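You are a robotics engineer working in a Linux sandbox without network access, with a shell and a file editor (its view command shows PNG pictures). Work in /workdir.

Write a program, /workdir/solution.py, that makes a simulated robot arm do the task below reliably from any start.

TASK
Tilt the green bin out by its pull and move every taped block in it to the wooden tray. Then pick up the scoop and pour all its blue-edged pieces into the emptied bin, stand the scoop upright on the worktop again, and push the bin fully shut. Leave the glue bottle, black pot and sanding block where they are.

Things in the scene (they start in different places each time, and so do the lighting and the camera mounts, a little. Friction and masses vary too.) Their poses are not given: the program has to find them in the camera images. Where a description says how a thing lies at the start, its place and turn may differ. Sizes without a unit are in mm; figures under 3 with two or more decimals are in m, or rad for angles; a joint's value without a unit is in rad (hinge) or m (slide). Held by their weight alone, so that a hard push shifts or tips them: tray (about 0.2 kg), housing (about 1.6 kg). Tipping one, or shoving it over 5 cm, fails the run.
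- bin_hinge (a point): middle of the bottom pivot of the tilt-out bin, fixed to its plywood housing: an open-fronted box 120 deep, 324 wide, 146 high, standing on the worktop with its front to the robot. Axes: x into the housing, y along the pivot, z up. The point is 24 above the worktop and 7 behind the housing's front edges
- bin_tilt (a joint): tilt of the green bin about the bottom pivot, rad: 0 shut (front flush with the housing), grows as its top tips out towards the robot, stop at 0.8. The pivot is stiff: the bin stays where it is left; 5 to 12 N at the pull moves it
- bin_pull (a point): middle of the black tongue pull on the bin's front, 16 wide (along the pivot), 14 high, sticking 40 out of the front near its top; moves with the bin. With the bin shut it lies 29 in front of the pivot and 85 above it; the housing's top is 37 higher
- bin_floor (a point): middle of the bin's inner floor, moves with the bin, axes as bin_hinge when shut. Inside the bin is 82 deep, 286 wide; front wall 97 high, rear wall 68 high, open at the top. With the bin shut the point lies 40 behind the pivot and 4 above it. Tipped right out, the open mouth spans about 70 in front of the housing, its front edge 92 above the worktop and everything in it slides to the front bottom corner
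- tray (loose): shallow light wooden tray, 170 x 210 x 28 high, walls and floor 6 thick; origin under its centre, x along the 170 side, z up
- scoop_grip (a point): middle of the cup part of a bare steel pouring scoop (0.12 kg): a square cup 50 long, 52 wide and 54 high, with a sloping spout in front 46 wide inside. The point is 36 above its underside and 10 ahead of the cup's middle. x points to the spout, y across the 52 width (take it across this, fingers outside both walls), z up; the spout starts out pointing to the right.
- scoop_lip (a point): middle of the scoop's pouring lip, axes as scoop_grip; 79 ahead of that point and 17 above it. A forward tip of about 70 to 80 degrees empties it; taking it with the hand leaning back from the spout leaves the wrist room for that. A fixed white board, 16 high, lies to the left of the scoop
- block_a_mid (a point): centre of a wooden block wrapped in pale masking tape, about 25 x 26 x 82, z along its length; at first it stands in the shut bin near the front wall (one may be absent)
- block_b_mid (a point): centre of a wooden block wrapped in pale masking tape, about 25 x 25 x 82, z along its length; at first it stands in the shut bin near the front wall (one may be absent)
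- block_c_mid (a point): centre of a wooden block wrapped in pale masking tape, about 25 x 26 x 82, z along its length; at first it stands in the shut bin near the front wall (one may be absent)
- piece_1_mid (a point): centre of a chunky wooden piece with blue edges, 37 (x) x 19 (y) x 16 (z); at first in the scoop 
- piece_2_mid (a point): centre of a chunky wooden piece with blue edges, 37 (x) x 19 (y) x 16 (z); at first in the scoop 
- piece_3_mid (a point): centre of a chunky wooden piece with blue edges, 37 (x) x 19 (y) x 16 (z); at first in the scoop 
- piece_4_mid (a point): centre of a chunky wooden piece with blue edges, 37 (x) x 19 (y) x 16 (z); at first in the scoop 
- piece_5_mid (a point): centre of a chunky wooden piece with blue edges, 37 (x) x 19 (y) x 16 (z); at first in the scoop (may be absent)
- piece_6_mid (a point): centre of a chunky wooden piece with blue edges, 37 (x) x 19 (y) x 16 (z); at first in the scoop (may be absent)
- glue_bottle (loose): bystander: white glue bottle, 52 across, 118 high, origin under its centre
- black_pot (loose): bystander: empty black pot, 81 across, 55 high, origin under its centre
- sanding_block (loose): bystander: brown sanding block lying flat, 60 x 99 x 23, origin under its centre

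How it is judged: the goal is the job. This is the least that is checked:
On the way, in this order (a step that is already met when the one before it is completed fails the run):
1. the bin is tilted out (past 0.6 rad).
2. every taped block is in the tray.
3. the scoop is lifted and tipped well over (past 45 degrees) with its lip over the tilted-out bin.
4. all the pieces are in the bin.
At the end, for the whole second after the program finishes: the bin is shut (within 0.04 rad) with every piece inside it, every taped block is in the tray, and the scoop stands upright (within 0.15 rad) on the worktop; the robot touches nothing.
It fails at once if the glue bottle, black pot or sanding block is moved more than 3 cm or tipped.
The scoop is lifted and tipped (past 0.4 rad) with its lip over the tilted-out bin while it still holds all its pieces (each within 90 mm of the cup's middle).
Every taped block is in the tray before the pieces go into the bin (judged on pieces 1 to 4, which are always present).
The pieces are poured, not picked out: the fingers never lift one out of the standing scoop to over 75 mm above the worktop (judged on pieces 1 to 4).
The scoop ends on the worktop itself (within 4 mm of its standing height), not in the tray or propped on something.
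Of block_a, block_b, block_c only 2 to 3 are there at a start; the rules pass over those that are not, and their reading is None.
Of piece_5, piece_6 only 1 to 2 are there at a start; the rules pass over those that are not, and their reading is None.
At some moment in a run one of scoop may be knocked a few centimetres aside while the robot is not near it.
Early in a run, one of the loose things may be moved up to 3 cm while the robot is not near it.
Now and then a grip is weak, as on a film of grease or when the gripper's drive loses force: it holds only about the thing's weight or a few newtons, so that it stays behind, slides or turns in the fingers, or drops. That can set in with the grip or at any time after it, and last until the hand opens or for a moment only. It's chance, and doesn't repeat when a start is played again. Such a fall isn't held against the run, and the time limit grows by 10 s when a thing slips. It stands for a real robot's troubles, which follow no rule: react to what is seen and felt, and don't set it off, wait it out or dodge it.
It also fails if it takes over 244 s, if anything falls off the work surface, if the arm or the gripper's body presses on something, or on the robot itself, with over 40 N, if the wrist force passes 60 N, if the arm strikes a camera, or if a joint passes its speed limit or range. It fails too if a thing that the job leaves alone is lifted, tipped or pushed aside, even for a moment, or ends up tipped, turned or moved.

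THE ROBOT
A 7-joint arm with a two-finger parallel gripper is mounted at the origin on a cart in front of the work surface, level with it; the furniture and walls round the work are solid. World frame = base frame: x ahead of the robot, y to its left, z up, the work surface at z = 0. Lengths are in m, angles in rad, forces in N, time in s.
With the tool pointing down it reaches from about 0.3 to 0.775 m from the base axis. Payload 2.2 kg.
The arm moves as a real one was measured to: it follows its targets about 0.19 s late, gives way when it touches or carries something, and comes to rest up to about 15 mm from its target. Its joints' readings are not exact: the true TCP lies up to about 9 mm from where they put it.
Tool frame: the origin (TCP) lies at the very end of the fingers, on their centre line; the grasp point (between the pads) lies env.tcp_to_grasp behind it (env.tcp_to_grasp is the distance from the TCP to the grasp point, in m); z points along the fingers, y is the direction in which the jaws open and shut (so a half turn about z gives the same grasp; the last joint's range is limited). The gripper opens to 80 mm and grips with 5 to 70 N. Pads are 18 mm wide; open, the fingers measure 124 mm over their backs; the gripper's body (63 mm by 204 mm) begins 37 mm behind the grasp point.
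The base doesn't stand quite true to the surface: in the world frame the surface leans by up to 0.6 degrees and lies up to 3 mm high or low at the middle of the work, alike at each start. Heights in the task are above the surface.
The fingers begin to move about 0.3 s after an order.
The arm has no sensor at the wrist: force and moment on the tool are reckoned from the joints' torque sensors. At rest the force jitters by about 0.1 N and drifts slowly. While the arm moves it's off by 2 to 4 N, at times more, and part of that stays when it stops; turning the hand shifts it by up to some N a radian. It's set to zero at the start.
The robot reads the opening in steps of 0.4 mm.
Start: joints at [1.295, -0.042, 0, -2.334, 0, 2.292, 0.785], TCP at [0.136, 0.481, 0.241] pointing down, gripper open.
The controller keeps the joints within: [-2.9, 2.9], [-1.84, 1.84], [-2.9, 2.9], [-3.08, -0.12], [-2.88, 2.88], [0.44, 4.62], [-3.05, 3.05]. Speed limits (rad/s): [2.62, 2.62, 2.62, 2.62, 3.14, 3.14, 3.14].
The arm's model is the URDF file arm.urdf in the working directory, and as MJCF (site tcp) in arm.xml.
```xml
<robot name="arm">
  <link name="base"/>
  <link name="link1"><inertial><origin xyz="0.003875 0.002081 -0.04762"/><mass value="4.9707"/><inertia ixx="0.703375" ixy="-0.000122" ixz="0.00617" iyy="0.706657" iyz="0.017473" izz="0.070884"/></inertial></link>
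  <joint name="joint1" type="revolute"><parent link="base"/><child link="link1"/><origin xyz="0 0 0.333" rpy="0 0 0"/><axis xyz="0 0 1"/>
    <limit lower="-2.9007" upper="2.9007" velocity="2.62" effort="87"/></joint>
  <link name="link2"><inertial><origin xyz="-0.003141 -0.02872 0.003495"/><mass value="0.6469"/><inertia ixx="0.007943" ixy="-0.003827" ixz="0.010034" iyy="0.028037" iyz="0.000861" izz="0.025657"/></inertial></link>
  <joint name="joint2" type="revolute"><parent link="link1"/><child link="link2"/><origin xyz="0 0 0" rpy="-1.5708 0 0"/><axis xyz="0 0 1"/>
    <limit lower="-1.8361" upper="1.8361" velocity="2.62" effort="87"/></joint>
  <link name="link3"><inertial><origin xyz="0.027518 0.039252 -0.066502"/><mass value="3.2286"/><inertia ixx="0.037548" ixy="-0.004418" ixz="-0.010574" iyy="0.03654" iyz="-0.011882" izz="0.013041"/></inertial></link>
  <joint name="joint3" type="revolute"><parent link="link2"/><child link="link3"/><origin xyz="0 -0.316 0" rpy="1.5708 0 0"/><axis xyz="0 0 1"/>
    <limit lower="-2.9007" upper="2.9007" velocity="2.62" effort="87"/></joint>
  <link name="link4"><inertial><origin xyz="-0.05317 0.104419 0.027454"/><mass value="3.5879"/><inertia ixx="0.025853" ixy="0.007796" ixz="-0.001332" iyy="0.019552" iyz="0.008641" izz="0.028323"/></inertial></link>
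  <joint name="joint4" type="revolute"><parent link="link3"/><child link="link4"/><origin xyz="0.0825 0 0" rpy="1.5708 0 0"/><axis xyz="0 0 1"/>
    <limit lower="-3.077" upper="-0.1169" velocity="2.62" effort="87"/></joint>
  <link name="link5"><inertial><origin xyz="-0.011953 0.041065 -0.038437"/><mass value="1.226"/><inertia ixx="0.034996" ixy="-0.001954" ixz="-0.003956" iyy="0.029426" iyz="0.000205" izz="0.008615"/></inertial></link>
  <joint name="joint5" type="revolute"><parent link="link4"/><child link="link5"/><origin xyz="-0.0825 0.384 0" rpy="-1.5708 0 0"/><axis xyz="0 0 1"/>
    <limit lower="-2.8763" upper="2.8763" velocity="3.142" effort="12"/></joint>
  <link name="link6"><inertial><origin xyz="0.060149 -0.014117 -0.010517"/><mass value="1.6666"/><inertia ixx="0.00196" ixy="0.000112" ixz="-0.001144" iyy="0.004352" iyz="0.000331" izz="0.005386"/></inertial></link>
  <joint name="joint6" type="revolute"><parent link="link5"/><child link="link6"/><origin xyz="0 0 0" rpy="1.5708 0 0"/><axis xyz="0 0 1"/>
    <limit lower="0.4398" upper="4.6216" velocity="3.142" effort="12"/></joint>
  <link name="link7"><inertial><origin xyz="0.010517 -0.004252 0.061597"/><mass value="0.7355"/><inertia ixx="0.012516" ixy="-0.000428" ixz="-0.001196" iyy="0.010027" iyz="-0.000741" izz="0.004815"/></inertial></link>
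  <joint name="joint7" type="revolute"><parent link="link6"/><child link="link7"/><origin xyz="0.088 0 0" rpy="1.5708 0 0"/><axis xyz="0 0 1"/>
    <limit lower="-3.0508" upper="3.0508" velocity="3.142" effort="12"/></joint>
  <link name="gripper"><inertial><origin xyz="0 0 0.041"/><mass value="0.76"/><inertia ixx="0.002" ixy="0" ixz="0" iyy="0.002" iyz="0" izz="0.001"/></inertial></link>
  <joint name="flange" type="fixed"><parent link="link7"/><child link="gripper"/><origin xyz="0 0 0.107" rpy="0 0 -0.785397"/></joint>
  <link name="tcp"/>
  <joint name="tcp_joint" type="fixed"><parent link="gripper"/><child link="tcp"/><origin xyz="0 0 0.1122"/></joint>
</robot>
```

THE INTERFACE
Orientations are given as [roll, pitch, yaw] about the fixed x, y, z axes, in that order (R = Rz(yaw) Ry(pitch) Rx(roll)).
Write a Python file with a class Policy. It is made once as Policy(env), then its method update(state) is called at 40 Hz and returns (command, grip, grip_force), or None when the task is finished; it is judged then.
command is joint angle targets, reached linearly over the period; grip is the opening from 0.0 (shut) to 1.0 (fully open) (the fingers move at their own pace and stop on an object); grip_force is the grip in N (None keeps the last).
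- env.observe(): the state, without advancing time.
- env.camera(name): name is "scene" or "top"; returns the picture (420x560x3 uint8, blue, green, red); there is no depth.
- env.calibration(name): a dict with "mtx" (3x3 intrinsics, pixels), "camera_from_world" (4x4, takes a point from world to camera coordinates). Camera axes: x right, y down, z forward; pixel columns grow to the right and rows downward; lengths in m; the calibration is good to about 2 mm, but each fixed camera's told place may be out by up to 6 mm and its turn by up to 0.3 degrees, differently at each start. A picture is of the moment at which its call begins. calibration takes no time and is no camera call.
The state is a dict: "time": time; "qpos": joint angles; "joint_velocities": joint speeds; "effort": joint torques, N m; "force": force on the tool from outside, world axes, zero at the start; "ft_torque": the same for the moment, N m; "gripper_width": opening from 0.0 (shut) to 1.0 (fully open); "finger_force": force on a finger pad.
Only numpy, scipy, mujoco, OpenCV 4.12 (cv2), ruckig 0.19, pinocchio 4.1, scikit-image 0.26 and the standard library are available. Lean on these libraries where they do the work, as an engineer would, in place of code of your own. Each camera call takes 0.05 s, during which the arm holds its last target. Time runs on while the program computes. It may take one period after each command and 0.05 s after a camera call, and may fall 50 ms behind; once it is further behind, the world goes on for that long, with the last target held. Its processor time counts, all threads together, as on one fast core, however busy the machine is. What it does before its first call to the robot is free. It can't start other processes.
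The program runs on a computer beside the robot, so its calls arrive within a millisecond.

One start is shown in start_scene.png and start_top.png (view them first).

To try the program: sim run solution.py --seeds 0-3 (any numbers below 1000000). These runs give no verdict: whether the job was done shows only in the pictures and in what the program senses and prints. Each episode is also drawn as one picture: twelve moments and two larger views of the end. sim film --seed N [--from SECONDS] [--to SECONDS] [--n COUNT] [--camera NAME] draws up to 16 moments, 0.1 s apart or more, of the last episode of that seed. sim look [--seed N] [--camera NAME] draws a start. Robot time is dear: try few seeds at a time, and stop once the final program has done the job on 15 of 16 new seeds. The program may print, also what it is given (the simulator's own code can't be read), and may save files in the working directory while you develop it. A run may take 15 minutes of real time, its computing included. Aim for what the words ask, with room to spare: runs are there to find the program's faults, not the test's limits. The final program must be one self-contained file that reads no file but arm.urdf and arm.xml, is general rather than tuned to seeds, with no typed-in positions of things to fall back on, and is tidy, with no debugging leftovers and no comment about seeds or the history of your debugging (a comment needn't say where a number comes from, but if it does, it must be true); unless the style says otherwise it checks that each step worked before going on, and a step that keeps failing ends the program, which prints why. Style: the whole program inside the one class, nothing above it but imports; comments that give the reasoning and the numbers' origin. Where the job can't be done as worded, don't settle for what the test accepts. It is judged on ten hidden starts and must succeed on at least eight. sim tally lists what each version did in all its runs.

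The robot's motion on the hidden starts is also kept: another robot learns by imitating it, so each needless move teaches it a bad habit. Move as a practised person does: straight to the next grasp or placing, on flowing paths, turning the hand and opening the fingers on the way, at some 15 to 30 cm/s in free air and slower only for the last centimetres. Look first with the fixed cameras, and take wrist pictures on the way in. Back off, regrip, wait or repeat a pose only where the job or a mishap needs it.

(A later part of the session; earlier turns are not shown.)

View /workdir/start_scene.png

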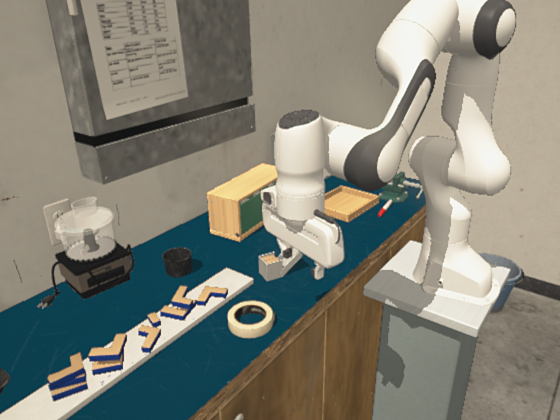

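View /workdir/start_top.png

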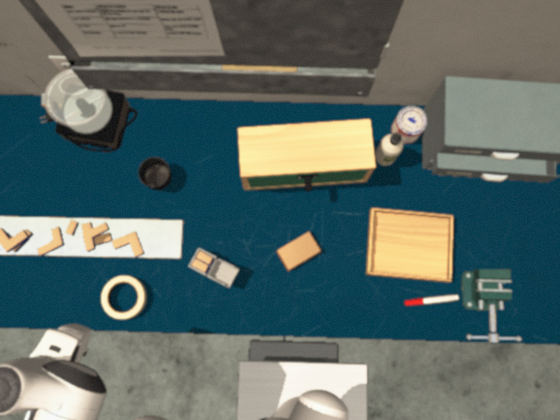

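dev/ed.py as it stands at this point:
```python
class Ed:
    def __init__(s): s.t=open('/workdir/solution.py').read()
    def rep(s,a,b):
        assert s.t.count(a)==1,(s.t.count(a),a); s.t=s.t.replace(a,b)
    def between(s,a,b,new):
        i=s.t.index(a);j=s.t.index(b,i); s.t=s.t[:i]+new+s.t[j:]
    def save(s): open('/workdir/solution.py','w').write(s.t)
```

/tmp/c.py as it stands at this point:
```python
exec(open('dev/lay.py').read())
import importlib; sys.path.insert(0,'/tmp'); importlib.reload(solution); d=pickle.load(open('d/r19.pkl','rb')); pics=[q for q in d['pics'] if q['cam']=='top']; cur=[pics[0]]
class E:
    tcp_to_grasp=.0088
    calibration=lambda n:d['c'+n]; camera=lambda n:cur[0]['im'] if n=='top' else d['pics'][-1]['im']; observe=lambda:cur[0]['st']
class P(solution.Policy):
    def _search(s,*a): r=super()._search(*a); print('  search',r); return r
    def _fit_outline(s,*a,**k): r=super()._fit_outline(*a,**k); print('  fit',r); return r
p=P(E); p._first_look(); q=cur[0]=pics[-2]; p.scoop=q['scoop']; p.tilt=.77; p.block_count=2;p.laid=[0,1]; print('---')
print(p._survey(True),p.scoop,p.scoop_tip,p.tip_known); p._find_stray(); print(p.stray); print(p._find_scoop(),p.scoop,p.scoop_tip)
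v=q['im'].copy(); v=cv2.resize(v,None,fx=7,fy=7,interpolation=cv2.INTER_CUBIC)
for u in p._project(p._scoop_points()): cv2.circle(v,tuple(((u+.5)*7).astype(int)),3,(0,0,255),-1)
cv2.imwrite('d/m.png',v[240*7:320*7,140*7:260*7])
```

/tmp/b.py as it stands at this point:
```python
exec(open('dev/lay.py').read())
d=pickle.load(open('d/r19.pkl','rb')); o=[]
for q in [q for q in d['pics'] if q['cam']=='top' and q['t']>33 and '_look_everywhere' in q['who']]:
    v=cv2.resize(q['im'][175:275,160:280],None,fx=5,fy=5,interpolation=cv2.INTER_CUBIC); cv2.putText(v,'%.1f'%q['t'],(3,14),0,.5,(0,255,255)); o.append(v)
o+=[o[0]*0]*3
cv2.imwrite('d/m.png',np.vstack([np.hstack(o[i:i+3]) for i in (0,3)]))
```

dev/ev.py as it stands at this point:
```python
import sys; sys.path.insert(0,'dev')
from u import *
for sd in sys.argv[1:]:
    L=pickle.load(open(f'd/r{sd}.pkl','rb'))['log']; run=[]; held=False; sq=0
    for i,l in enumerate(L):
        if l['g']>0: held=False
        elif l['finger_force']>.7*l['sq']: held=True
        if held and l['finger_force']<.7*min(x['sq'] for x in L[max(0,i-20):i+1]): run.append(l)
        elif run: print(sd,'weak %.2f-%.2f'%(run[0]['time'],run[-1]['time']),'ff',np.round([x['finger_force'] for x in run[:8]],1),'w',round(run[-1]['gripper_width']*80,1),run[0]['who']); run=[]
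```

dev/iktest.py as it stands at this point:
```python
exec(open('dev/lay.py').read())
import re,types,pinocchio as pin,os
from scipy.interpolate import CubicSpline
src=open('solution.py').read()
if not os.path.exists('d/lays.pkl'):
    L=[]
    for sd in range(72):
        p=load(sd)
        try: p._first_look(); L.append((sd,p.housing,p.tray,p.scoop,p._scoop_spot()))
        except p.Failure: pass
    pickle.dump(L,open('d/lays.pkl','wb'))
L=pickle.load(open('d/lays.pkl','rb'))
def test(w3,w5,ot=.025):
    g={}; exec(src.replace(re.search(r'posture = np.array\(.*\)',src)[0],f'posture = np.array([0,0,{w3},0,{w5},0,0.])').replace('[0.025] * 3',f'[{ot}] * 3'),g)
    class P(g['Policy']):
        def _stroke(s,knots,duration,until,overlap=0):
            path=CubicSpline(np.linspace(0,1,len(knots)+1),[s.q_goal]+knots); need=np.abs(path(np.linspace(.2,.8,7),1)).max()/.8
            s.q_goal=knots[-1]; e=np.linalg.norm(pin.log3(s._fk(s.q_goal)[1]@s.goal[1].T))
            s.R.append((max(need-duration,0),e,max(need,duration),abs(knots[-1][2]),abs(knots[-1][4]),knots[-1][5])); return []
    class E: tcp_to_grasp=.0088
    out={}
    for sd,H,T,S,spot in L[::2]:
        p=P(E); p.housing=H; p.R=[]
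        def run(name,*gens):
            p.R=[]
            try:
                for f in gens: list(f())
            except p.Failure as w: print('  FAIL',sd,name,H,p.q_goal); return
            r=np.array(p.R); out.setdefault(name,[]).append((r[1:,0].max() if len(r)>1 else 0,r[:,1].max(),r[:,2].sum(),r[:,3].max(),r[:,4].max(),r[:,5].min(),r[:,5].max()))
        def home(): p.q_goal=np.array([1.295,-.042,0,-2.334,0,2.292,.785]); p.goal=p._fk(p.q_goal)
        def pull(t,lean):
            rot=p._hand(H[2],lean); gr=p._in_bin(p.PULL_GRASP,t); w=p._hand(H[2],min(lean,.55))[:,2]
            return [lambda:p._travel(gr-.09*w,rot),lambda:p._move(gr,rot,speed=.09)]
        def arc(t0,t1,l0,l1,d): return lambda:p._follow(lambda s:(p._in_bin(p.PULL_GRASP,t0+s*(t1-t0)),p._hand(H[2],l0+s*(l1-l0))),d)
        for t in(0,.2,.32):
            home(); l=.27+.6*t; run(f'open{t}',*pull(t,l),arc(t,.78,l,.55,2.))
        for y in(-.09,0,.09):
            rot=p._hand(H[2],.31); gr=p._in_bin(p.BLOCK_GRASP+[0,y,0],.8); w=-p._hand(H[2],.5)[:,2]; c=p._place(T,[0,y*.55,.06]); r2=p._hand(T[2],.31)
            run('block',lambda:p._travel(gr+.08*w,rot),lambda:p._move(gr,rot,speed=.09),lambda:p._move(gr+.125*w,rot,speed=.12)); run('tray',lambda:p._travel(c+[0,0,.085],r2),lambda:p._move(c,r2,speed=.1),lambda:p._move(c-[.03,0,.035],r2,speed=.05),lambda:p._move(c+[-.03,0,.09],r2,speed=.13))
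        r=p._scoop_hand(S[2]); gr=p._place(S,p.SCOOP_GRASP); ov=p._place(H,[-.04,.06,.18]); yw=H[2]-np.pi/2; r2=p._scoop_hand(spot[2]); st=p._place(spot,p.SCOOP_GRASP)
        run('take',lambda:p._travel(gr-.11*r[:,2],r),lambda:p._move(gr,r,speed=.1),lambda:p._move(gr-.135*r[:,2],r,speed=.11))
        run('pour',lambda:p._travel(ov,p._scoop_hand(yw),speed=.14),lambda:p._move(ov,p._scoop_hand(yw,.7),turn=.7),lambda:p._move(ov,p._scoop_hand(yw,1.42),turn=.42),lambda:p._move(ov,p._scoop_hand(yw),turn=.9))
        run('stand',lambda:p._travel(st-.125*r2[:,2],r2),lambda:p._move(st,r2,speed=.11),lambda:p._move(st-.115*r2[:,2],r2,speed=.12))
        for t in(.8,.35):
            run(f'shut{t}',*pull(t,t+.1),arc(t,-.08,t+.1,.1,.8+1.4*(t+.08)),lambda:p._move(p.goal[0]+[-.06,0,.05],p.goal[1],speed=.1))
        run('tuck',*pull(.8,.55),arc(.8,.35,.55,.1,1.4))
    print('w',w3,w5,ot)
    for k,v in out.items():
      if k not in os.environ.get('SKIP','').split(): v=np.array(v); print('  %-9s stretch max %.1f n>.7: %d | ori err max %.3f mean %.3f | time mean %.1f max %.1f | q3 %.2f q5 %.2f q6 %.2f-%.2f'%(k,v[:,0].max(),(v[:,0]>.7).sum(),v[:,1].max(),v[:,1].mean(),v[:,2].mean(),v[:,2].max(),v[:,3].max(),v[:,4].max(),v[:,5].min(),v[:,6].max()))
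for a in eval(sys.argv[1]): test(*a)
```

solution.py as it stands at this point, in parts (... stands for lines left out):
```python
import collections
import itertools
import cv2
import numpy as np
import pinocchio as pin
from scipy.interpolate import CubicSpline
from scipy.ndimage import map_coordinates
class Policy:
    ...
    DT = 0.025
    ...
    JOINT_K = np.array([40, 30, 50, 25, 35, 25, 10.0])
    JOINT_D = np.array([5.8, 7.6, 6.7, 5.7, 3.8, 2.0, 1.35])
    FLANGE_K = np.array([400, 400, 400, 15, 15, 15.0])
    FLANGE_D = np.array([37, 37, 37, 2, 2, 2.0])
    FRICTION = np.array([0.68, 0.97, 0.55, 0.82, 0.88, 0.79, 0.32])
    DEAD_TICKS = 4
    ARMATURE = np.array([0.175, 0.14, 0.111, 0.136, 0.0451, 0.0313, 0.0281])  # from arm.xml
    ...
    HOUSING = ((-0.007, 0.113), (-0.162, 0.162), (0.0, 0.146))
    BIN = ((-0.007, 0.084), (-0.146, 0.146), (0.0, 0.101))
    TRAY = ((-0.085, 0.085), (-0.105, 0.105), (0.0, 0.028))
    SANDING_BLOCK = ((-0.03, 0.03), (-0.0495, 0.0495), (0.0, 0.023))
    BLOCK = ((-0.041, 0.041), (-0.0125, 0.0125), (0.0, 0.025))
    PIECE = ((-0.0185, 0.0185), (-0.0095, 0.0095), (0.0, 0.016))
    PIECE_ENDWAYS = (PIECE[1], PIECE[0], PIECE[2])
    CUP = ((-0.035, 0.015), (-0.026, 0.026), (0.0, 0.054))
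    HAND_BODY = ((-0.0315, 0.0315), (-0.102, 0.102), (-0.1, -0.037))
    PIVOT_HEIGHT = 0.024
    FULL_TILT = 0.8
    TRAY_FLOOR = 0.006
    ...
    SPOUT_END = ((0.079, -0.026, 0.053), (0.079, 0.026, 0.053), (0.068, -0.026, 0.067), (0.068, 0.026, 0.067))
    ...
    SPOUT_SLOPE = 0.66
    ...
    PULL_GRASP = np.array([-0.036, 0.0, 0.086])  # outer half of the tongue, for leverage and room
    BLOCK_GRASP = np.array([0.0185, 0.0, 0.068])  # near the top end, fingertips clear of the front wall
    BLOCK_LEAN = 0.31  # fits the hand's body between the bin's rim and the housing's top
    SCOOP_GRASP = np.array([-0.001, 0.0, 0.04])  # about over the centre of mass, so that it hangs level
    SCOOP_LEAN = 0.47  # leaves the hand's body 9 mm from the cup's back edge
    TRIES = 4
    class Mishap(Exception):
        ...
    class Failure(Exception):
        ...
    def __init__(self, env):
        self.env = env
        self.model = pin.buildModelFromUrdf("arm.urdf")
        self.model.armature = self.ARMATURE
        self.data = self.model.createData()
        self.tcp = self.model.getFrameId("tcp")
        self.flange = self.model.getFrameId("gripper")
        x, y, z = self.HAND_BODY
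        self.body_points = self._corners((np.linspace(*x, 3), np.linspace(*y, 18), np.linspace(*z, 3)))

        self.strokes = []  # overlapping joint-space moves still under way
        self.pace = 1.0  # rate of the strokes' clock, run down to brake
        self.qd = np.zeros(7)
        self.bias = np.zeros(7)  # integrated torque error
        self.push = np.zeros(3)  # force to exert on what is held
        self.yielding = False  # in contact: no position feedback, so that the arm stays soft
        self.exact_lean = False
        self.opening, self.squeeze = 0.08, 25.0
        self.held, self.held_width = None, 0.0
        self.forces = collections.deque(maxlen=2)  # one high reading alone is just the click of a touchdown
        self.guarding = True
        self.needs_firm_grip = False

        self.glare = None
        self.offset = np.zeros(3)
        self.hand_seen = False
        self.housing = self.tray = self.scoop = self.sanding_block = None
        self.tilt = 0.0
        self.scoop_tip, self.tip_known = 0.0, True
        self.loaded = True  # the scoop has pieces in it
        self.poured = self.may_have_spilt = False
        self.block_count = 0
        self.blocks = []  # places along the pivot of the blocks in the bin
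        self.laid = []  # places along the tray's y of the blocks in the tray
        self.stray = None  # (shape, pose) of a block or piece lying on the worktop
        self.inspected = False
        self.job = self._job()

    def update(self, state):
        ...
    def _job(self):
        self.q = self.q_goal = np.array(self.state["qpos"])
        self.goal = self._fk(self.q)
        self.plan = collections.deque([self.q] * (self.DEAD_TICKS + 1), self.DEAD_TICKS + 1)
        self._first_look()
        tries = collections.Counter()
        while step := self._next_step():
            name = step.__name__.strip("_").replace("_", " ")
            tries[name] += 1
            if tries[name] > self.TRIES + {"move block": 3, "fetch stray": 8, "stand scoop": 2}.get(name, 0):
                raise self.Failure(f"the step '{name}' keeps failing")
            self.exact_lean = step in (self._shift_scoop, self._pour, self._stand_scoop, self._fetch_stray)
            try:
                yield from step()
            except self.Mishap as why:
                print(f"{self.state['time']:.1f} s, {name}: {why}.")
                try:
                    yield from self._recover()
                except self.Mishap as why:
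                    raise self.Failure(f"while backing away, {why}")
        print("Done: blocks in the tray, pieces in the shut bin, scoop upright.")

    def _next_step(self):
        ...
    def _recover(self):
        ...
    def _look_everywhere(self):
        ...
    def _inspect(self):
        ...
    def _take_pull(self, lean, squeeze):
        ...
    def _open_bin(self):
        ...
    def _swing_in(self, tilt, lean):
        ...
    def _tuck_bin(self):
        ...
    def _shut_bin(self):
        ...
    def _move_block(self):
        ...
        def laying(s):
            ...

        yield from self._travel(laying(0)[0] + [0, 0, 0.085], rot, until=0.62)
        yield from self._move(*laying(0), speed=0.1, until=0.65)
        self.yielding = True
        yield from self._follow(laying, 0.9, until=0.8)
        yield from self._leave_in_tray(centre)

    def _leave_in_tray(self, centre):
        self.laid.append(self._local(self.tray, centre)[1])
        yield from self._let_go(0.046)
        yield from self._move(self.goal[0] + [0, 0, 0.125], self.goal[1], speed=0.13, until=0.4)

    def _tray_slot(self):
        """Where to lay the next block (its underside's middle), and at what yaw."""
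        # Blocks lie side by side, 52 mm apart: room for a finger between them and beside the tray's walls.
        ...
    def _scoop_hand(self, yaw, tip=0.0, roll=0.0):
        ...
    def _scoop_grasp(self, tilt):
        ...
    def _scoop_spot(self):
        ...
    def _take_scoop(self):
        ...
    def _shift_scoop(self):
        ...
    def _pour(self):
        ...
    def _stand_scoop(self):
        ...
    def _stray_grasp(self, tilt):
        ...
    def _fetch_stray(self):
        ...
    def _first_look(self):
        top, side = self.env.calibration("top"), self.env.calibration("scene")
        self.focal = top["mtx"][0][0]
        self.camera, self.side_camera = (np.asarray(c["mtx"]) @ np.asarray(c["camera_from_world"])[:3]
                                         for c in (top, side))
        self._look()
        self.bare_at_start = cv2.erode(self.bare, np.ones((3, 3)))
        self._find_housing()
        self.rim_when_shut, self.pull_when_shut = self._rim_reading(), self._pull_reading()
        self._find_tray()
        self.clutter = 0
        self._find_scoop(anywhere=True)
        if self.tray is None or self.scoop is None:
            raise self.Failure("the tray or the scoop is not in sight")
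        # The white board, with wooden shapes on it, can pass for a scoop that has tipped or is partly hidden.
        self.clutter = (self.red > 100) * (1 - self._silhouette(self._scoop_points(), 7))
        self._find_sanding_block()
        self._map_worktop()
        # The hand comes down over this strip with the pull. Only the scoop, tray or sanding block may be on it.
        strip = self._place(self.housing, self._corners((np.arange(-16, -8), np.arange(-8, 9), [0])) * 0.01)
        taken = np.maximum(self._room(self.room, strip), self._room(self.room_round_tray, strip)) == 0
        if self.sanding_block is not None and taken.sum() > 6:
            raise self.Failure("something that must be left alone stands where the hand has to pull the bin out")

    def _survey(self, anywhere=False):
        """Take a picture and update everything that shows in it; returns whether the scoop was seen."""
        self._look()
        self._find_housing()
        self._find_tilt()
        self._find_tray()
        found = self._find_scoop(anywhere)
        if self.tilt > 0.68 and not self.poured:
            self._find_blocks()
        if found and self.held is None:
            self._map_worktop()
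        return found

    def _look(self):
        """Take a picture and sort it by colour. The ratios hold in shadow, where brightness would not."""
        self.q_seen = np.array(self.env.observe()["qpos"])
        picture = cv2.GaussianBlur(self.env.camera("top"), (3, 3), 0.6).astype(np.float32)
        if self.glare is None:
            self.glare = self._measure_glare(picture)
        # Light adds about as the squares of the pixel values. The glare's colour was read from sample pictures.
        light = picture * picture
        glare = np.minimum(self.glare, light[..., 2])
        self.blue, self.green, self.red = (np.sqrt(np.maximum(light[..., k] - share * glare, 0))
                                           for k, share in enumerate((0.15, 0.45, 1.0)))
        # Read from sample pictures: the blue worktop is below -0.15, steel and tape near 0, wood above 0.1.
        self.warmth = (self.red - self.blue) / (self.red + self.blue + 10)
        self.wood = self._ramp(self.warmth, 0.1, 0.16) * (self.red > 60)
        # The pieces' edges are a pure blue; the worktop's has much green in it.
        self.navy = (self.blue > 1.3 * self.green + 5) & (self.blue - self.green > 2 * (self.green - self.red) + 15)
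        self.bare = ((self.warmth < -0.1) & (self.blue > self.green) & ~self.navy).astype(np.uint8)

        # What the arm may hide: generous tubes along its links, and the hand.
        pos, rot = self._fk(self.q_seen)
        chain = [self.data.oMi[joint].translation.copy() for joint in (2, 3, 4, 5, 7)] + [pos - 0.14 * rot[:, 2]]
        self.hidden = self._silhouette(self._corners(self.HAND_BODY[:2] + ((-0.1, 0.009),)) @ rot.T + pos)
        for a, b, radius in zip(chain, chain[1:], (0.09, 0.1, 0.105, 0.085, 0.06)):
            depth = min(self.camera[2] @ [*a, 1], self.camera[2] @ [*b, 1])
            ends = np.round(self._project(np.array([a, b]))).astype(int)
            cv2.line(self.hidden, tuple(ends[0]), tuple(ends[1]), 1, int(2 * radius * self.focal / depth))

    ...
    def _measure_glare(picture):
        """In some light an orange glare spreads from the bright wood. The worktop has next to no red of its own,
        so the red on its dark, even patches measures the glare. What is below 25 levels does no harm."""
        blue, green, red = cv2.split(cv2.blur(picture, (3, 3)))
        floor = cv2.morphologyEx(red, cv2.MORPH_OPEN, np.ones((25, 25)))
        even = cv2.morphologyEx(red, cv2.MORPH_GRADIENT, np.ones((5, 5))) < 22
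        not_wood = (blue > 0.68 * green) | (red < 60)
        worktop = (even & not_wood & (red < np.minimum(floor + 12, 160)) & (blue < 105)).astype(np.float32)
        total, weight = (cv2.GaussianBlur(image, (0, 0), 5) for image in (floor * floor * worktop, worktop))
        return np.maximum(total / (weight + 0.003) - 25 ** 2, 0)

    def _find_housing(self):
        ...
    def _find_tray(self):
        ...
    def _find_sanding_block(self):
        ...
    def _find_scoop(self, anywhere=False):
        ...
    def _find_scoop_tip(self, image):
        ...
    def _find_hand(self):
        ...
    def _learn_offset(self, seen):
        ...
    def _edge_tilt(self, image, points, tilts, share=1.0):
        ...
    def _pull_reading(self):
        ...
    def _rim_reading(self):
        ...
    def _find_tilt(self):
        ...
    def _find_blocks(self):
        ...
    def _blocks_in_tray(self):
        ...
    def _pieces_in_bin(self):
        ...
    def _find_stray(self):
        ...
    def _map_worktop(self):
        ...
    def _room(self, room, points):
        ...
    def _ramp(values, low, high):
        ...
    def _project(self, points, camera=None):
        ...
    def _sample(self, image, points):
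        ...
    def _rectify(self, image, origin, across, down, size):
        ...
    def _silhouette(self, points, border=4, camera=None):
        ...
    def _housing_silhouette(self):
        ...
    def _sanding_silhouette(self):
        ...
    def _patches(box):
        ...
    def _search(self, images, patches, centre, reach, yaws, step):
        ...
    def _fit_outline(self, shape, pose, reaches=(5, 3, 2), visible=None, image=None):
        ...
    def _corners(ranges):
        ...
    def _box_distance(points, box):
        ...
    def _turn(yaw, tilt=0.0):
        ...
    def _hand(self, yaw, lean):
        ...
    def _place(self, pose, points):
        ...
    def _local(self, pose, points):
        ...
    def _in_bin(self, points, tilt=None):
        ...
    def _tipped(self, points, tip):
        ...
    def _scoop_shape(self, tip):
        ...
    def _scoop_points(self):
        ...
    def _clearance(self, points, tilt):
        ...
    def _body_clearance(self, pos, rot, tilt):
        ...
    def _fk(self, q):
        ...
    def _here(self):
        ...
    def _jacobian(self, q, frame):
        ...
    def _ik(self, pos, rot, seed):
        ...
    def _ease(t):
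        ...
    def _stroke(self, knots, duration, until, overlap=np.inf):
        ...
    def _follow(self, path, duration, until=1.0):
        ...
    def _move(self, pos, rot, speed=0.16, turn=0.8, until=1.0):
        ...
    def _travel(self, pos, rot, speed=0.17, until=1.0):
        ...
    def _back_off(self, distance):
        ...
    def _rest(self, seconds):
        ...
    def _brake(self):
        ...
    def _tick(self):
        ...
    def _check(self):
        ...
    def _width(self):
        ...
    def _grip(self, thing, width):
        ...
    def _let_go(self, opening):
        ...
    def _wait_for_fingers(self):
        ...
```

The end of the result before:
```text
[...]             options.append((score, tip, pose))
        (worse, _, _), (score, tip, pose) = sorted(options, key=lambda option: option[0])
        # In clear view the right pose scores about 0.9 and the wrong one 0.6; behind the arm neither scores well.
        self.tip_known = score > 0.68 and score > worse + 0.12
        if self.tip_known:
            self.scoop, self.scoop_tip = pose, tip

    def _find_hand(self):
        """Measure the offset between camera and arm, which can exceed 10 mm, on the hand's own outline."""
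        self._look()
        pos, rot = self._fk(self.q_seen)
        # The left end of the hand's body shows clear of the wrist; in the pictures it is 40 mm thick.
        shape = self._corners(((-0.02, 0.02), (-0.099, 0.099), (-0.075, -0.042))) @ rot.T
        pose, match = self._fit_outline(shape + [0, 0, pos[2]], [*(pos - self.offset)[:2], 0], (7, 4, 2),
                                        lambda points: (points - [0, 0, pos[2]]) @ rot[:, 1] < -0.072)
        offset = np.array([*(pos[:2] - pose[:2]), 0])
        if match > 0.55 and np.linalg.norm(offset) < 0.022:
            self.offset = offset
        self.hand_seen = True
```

```bash
cd /workdir && cat > /tmp/e.py <<'E'
import sys; sys.path.insert(0,'dev')
from ed import Ed
e=Ed()
e.rep("        self.clutter = 0\n        self._find_scoop(anywhere","        self._find_scoop(anywhere")
e.rep("        self.glare = None\n","        self.glare, self.clutter = None, 0  # images, made at the first look\n")
e.rep("        self.exact_lean = False\n","        self.exact_lean = False  # see _ik\n")
e.rep("What is below 25 levels does no harm.","Up to 25 levels of it are left in.")
e.rep('''    def _leave_in_tray(self, centre):
''','''    def _leave_in_tray(self, centre):
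        """The block has been felt between the fingers all the way down, so it counts as laid."""
''')
e.rep('''            name = step.__name__''','''            # Steps that run several times in the ordinary way get that many more tries.
            name = step.__name__''')
e.save()
E
python3 /tmp/e.py; cat > /tmp/b.py <<'E'
exec(open('dev/lay.py').read())
for sd in (0,1,4,5,6,7,9,11,13,14,15,19,20,48,71):
    d=pickle.load(open(f'd/r{sd}.pkl','rb')); pics=[q for q in d['pics'] if q['cam']=='top']; cur=[pics[0]]
    class E:
        tcp_to_grasp=.0088
        calibration=lambda n:d['c'+n]; camera=lambda n:cur[0]['im'] if n=='top' else d['pics'][-1]['im']; observe=lambda:cur[0]['st']
    class P(solution.Policy):
        def _search(s,*a): r=super()._search(*a); s.sc=r[0]; return r
    p=P(E); p._first_look(); o=[]
    for q in pics:
        if not q['poured'] or q['loaded']: continue
        cur[0]=q; p.scoop=q['scoop']; p.housing=q['housing']; p.tilt=q['tilt']; p.poured=True; p.loaded=False; p.scoop_tip=0.; p._look(); f=p._find_scoop(); ins=p._silhouette(p._scoop_points(),1)>0
        o.append('%d/%.2f/%d/%.2f'%(f,p.sc,((p.wood>.5)|p.navy)[ins].sum(),np.percentile(p.warmth[ins],97)))
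    print(sd,*o)
E
python3 /tmp/b.py
```

```text
0 0/1.64/0/0.07 1/1.79/0/0.05 1/2.00/0/0.05 1/2.00/0/0.05 1/2.00/0/0.05
1 0/1.54/0/0.11 1/1.87/0/0.09 0/1.83/0/0.09 1/1.98/0/0.09 1/1.98/0/0.09
Traceback (most recent call last):
  File "/tmp/b.py", line 11, in <module>
    if not q['poured'] or q['loaded']: continue
           ~^^^^^^^^^^
KeyError: 'poured'
```

```bash
cd /workdir && sed -i 's/(0,1,4,5,6,7,9,11/(11/' /tmp/b.py && python3 /tmp/b.py; cat > /tmp/c.py <<'E'
exec(open('dev/lay.py').read())
r=[]
for sd in range(72):
    p=load(sd)
    try: p._first_look()
    except p.Failure: pass
    sp=p._sample(p.warmth,p._place(p.scoop,p._corners((np.linspace(.03,.07,9),np.linspace(-.018,.018,9),[.04]))))
    w=p._sample(p.warmth,p._place(p.scoop,p._corners((np.linspace(-.026,0,9),np.linspace(-.016,.016,9),[.048]))))
    r.append((sd,np.median(sp),np.percentile(sp,95),np.percentile(w,70)))
r=np.array(r); r=r[np.argsort(r[:,1])]; print(r[:6]); print(r[-10:]); print((r[:,3]-r[:,1]).min(), r[:,3].min())
E
python3 /tmp/c.py
```

```text
11 0/1.75/0/0.07 1/1.95/0/0.05 1/1.80/0/0.06 1/1.97/0/0.05 1/1.97/0/0.06
13 0/1.65/0/0.05 1/1.92/0/0.04 1/1.94/0/0.04 1/1.99/0/0.04 1/1.99/0/0.04
14 0/1.75/0/0.09 1/1.99/0/0.06 0/1.81/0/0.09 1/1.99/0/0.06 1/1.98/0/0.06 0/1.80/0/0.08 1/1.99/0/0.06 1/1.98/0/0.06
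15 0/1.56/0/0.07 1/1.76/0/0.06 1/1.99/0/0.06 1/2.00/0/0.06 1/1.90/0/0.06 1/2.00/0/0.06 1/2.00/0/0.06 1/2.00/0/0.06 1/2.00/0/0.06 1/2.00/0/0.06
19 0/1.68/0/0.07 0/1.76/0/0.07 1/2.00/0/0.07 1/2.00/0/0.07 1/2.00/0/0.07
20 0/1.63/0/0.07 1/1.97/0/0.05 1/1.98/0/0.05 0/1.63/0/0.07 0/1.78/0/0.07 1/1.99/0/0.05 1/1.98/0/0.05
48 0/1.49/6/0.13 0/1.79/0/0.12 1/1.76/0/0.12 1/1.77/0/0.12 1/1.77/0/0.12
71 0/1.69/0/0.09 1/1.96/0/0.07 0/1.71/0/0.09 1/1.99/0/0.07 1/1.99/0/0.07
[[28.     0.014  0.017  0.228]
 [57.     0.014  0.016  0.224]
 [26.     0.014  0.016  0.229]
 [33.     0.017  0.02   0.215]
 [65.     0.019  0.022  0.257]
 [69.     0.021  0.025  0.244]]
[[ 8.     0.078  0.084  0.26 ]
 [34.     0.081  0.084  0.273]
 [31.     0.082  0.084  0.266]
 [44.     0.083  0.087  0.298]
 [ 1.     0.084  0.087  0.297]
 [ 5.     0.085  0.088  0.244]
 [67.     0.091  0.095  0.297]
 [43.     0.096  0.099  0.281]
 [17.     0.106  0.11   0.305]
 [48.     0.114  0.117  0.309]]
0.15089531242847443 0.18045194447040558
```

```bash
cd /workdir && cat > /tmp/e.py <<'E'
import sys; sys.path.insert(0,'dev')
from ed import Ed
e=Ed()
e.rep('''        # Read from sample pictures: the blue worktop is below -0.15, steel and tape near 0, wood above 0.1.
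        self.warmth = (self.red - self.blue) / (self.red + self.blue + 10)
''','''        # The light's colour varies, so the room's white and grey things are brought to a warmth of 0.05. In sample
        # pictures steel and tape are then near that, the blue worktop is below -0.15, and the pieces above 0.2.
        warmth = (self.red - self.blue) / (self.red + self.blue + 10)
        if self.tint is None:
            self.tint = float(np.median(warmth[(np.abs(warmth) < 0.18) & (self.blue > 110) & (self.red < 245)]))
        self.warmth = warmth - self.tint + 0.05
''')
e.rep("        self.glare, self.clutter = None, 0  # images, made at the first look\n","        self.glare, self.tint, self.clutter = None, None, 0  # measured at the first look\n")
e.save()
E
python3 /tmp/e.py; python3 /tmp/c.py; python3 /tmp/b.py; cat > /tmp/d.py <<'E'
exec(open('dev/lay.py').read())
L={l[0]:l for l in pickle.load(open('d/lays.pkl','rb'))}
class P(solution.Policy):
    def _search(s,*a): r=super()._search(*a); s.sc.append(r[0]); return r
    def _fit_outline(s,*a,**k): r=super()._fit_outline(*a,**k); s.ma.append(r[1]); return r
solution.Policy=P; S=[];M=[]
for sd in L:
    p=load(sd); p.sc=[];p.ma=[]; p._first_look(); S.append(p.sc); M.append(p.ma)
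    e=max(np.abs(a-b).max() for a,b in zip((p.housing,p.tray,p.scoop,p._scoop_spot()),L[sd][1:]))
    if e>.02: print(sd,e,p.scoop,L[sd][3],p._scoop_spot(),L[sd][4])
print(np.sort(S,0)[:4],np.sort(M,0)[:4])
E
python3 /tmp/d.py
```

```text
11 0/1.75/0/0.08 1/1.94/0/0.06 1/1.80/0/0.07 1/1.97/0/0.06 1/1.97/0/0.06
13 0/1.65/0/0.07 1/1.91/0/0.06 1/1.93/0/0.06 1/1.99/0/0.06 1/1.99/0/0.06
14 0/1.75/0/0.08 1/1.99/0/0.05 0/1.81/0/0.08 1/1.99/0/0.05 1/1.98/0/0.05 0/1.80/0/0.08 1/1.99/0/0.05 1/1.98/0/0.05
15 0/1.54/3/0.13 0/1.73/0/0.12 1/1.80/0/0.12 1/1.78/0/0.12 1/1.74/0/0.12 1/1.79/0/0.12 1/1.78/0/0.12 1/1.78/0/0.12 1/1.78/0/0.12 1/1.78/0/0.12
19 0/1.68/0/0.10 0/1.69/0/0.10 1/2.00/0/0.09 1/2.00/0/0.09 1/2.00/0/0.09
20 0/1.63/0/0.06 1/1.97/0/0.03 1/1.98/0/0.03 0/1.63/0/0.06 0/1.78/0/0.05 1/1.99/0/0.03 1/1.98/0/0.03
Traceback (most recent call last):
  File "/tmp/c.py", line 7, in <module>
    sp=p._sample(p.warmth,p._place(p.scoop,p._corners((np.linspace(.03,.07,9),np.linspace(-.018,.018,9),[.04]))))
                          ~~~~~~~~^^^^^^^^^^^^^^^^^^^^^^^^^^^^^^^^^^^^^^^^^^^^^^^^^^^^^^^^^^^^^^^^^^^^^^^^^^^^^^
  File "/workdir/solution.py", line 971, in _place
    return np.asarray(points) @ self._turn(pose[2]).T + [*pose[:2], 0]
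                                           ~~~~^^^
TypeError: 'NoneType' object is not subscriptable
Traceback (most recent call last):
  File "/tmp/b.py", line 9, in <module>
    p=P(E); p._first_look(); o=[]
            ~~~~~~~~~~~~~^^
  File "/workdir/solution.py", line 549, in _first_look
    raise self.Failure("the tray or the scoop is not in sight")
solution.Policy.Failure: the tray or the scoop is not in sight
Traceback (most recent call last):
  File "/tmp/d.py", line 8, in <module>
    p=load(sd); p.sc=[];p.ma=[]; p._first_look(); S.append(p.sc); M.append(p.ma)
                                 ~~~~~~~~~~~~~^^
  File "/workdir/solution.py", line 549, in _first_look
    raise self.Failure("the tray or the scoop is not in sight")
solution.Policy.Failure: the tray or the scoop is not in sight
```

```bash
cd /workdir && cat > /tmp/e.py <<'E'
import sys; sys.path.insert(0,'dev')
from ed import Ed
e=Ed()
e.between("        # The light's colour varies","        # The pieces' edges",'''        # In sample pictures the blue worktop is below -0.15. Steel and tape are at 0.01 to 0.11, as the light's
        # colour goes, and the pieces some 0.2 above the steel.
        self.warmth = (self.red - self.blue) / (self.red + self.blue + 10)
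        self.wood = self._ramp(self.warmth - self.steel_warmth, 0.05, 0.11) * (self.red > 60)
''')
e.rep("        self.glare, self.tint, self.clutter = None, None, 0  # measured at the first look\n","        self.glare, self.clutter, self.steel_warmth = None, 0, 0.08  # measured at the first look\n")
e.rep('''        # The white board, with''','''        spout = self._corners((np.linspace(0.03, 0.07, 9), np.linspace(-0.018, 0.018, 9), [0.04]))
        self.steel_warmth = float(np.median(self._sample(self.warmth, self._place(self.scoop, spout))))
        # The white board, with''')
e.save()
E
python3 /tmp/e.py; python3 /tmp/b.py; python3 /tmp/d.py
```

```text
11 0/1.75/0/0.07 1/1.95/0/0.05 1/1.80/0/0.06 1/1.97/0/0.05 1/1.97/0/0.06
13 0/1.65/0/0.05 1/1.92/0/0.04 1/1.94/0/0.04 1/1.99/0/0.04 1/1.99/0/0.04
14 0/1.75/0/0.09 1/1.99/0/0.06 0/1.81/0/0.09 1/1.99/0/0.06 1/1.98/0/0.06 0/1.80/0/0.08 1/1.99/0/0.06 1/1.98/0/0.06
15 0/1.56/0/0.07 1/1.76/0/0.06 1/1.99/0/0.06 1/2.00/0/0.06 1/1.90/0/0.06 1/2.00/0/0.06 1/2.00/0/0.06 1/2.00/0/0.06 1/2.00/0/0.06 1/2.00/0/0.06
19 0/1.68/0/0.07 0/1.76/0/0.07 1/2.00/0/0.07 1/2.00/0/0.07 1/2.00/0/0.07
20 0/1.63/0/0.07 1/1.97/0/0.05 1/1.98/0/0.05 0/1.63/0/0.07 0/1.78/0/0.07 1/1.99/0/0.05 1/1.98/0/0.05
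48 0/1.74/0/0.13 1/2.00/0/0.12 1/2.00/0/0.12 1/1.99/0/0.12 1/1.99/0/0.12
71 0/1.69/0/0.09 1/1.96/0/0.07 0/1.71/0/0.09 1/1.99/0/0.07 1/1.99/0/0.07
[[0.833 0.788 2.355 0.858]
 [0.835 0.794 2.386 0.859]
 [0.844 0.857 2.395 0.859]
 [0.866 0.86  2.401 0.859]] [[0.95  0.891 0.747 1.   ]
 [0.975 0.964 0.772 1.   ]
 [0.983 0.984 0.775 1.   ]
 [0.988 1.    0.81  1.   ]]
```

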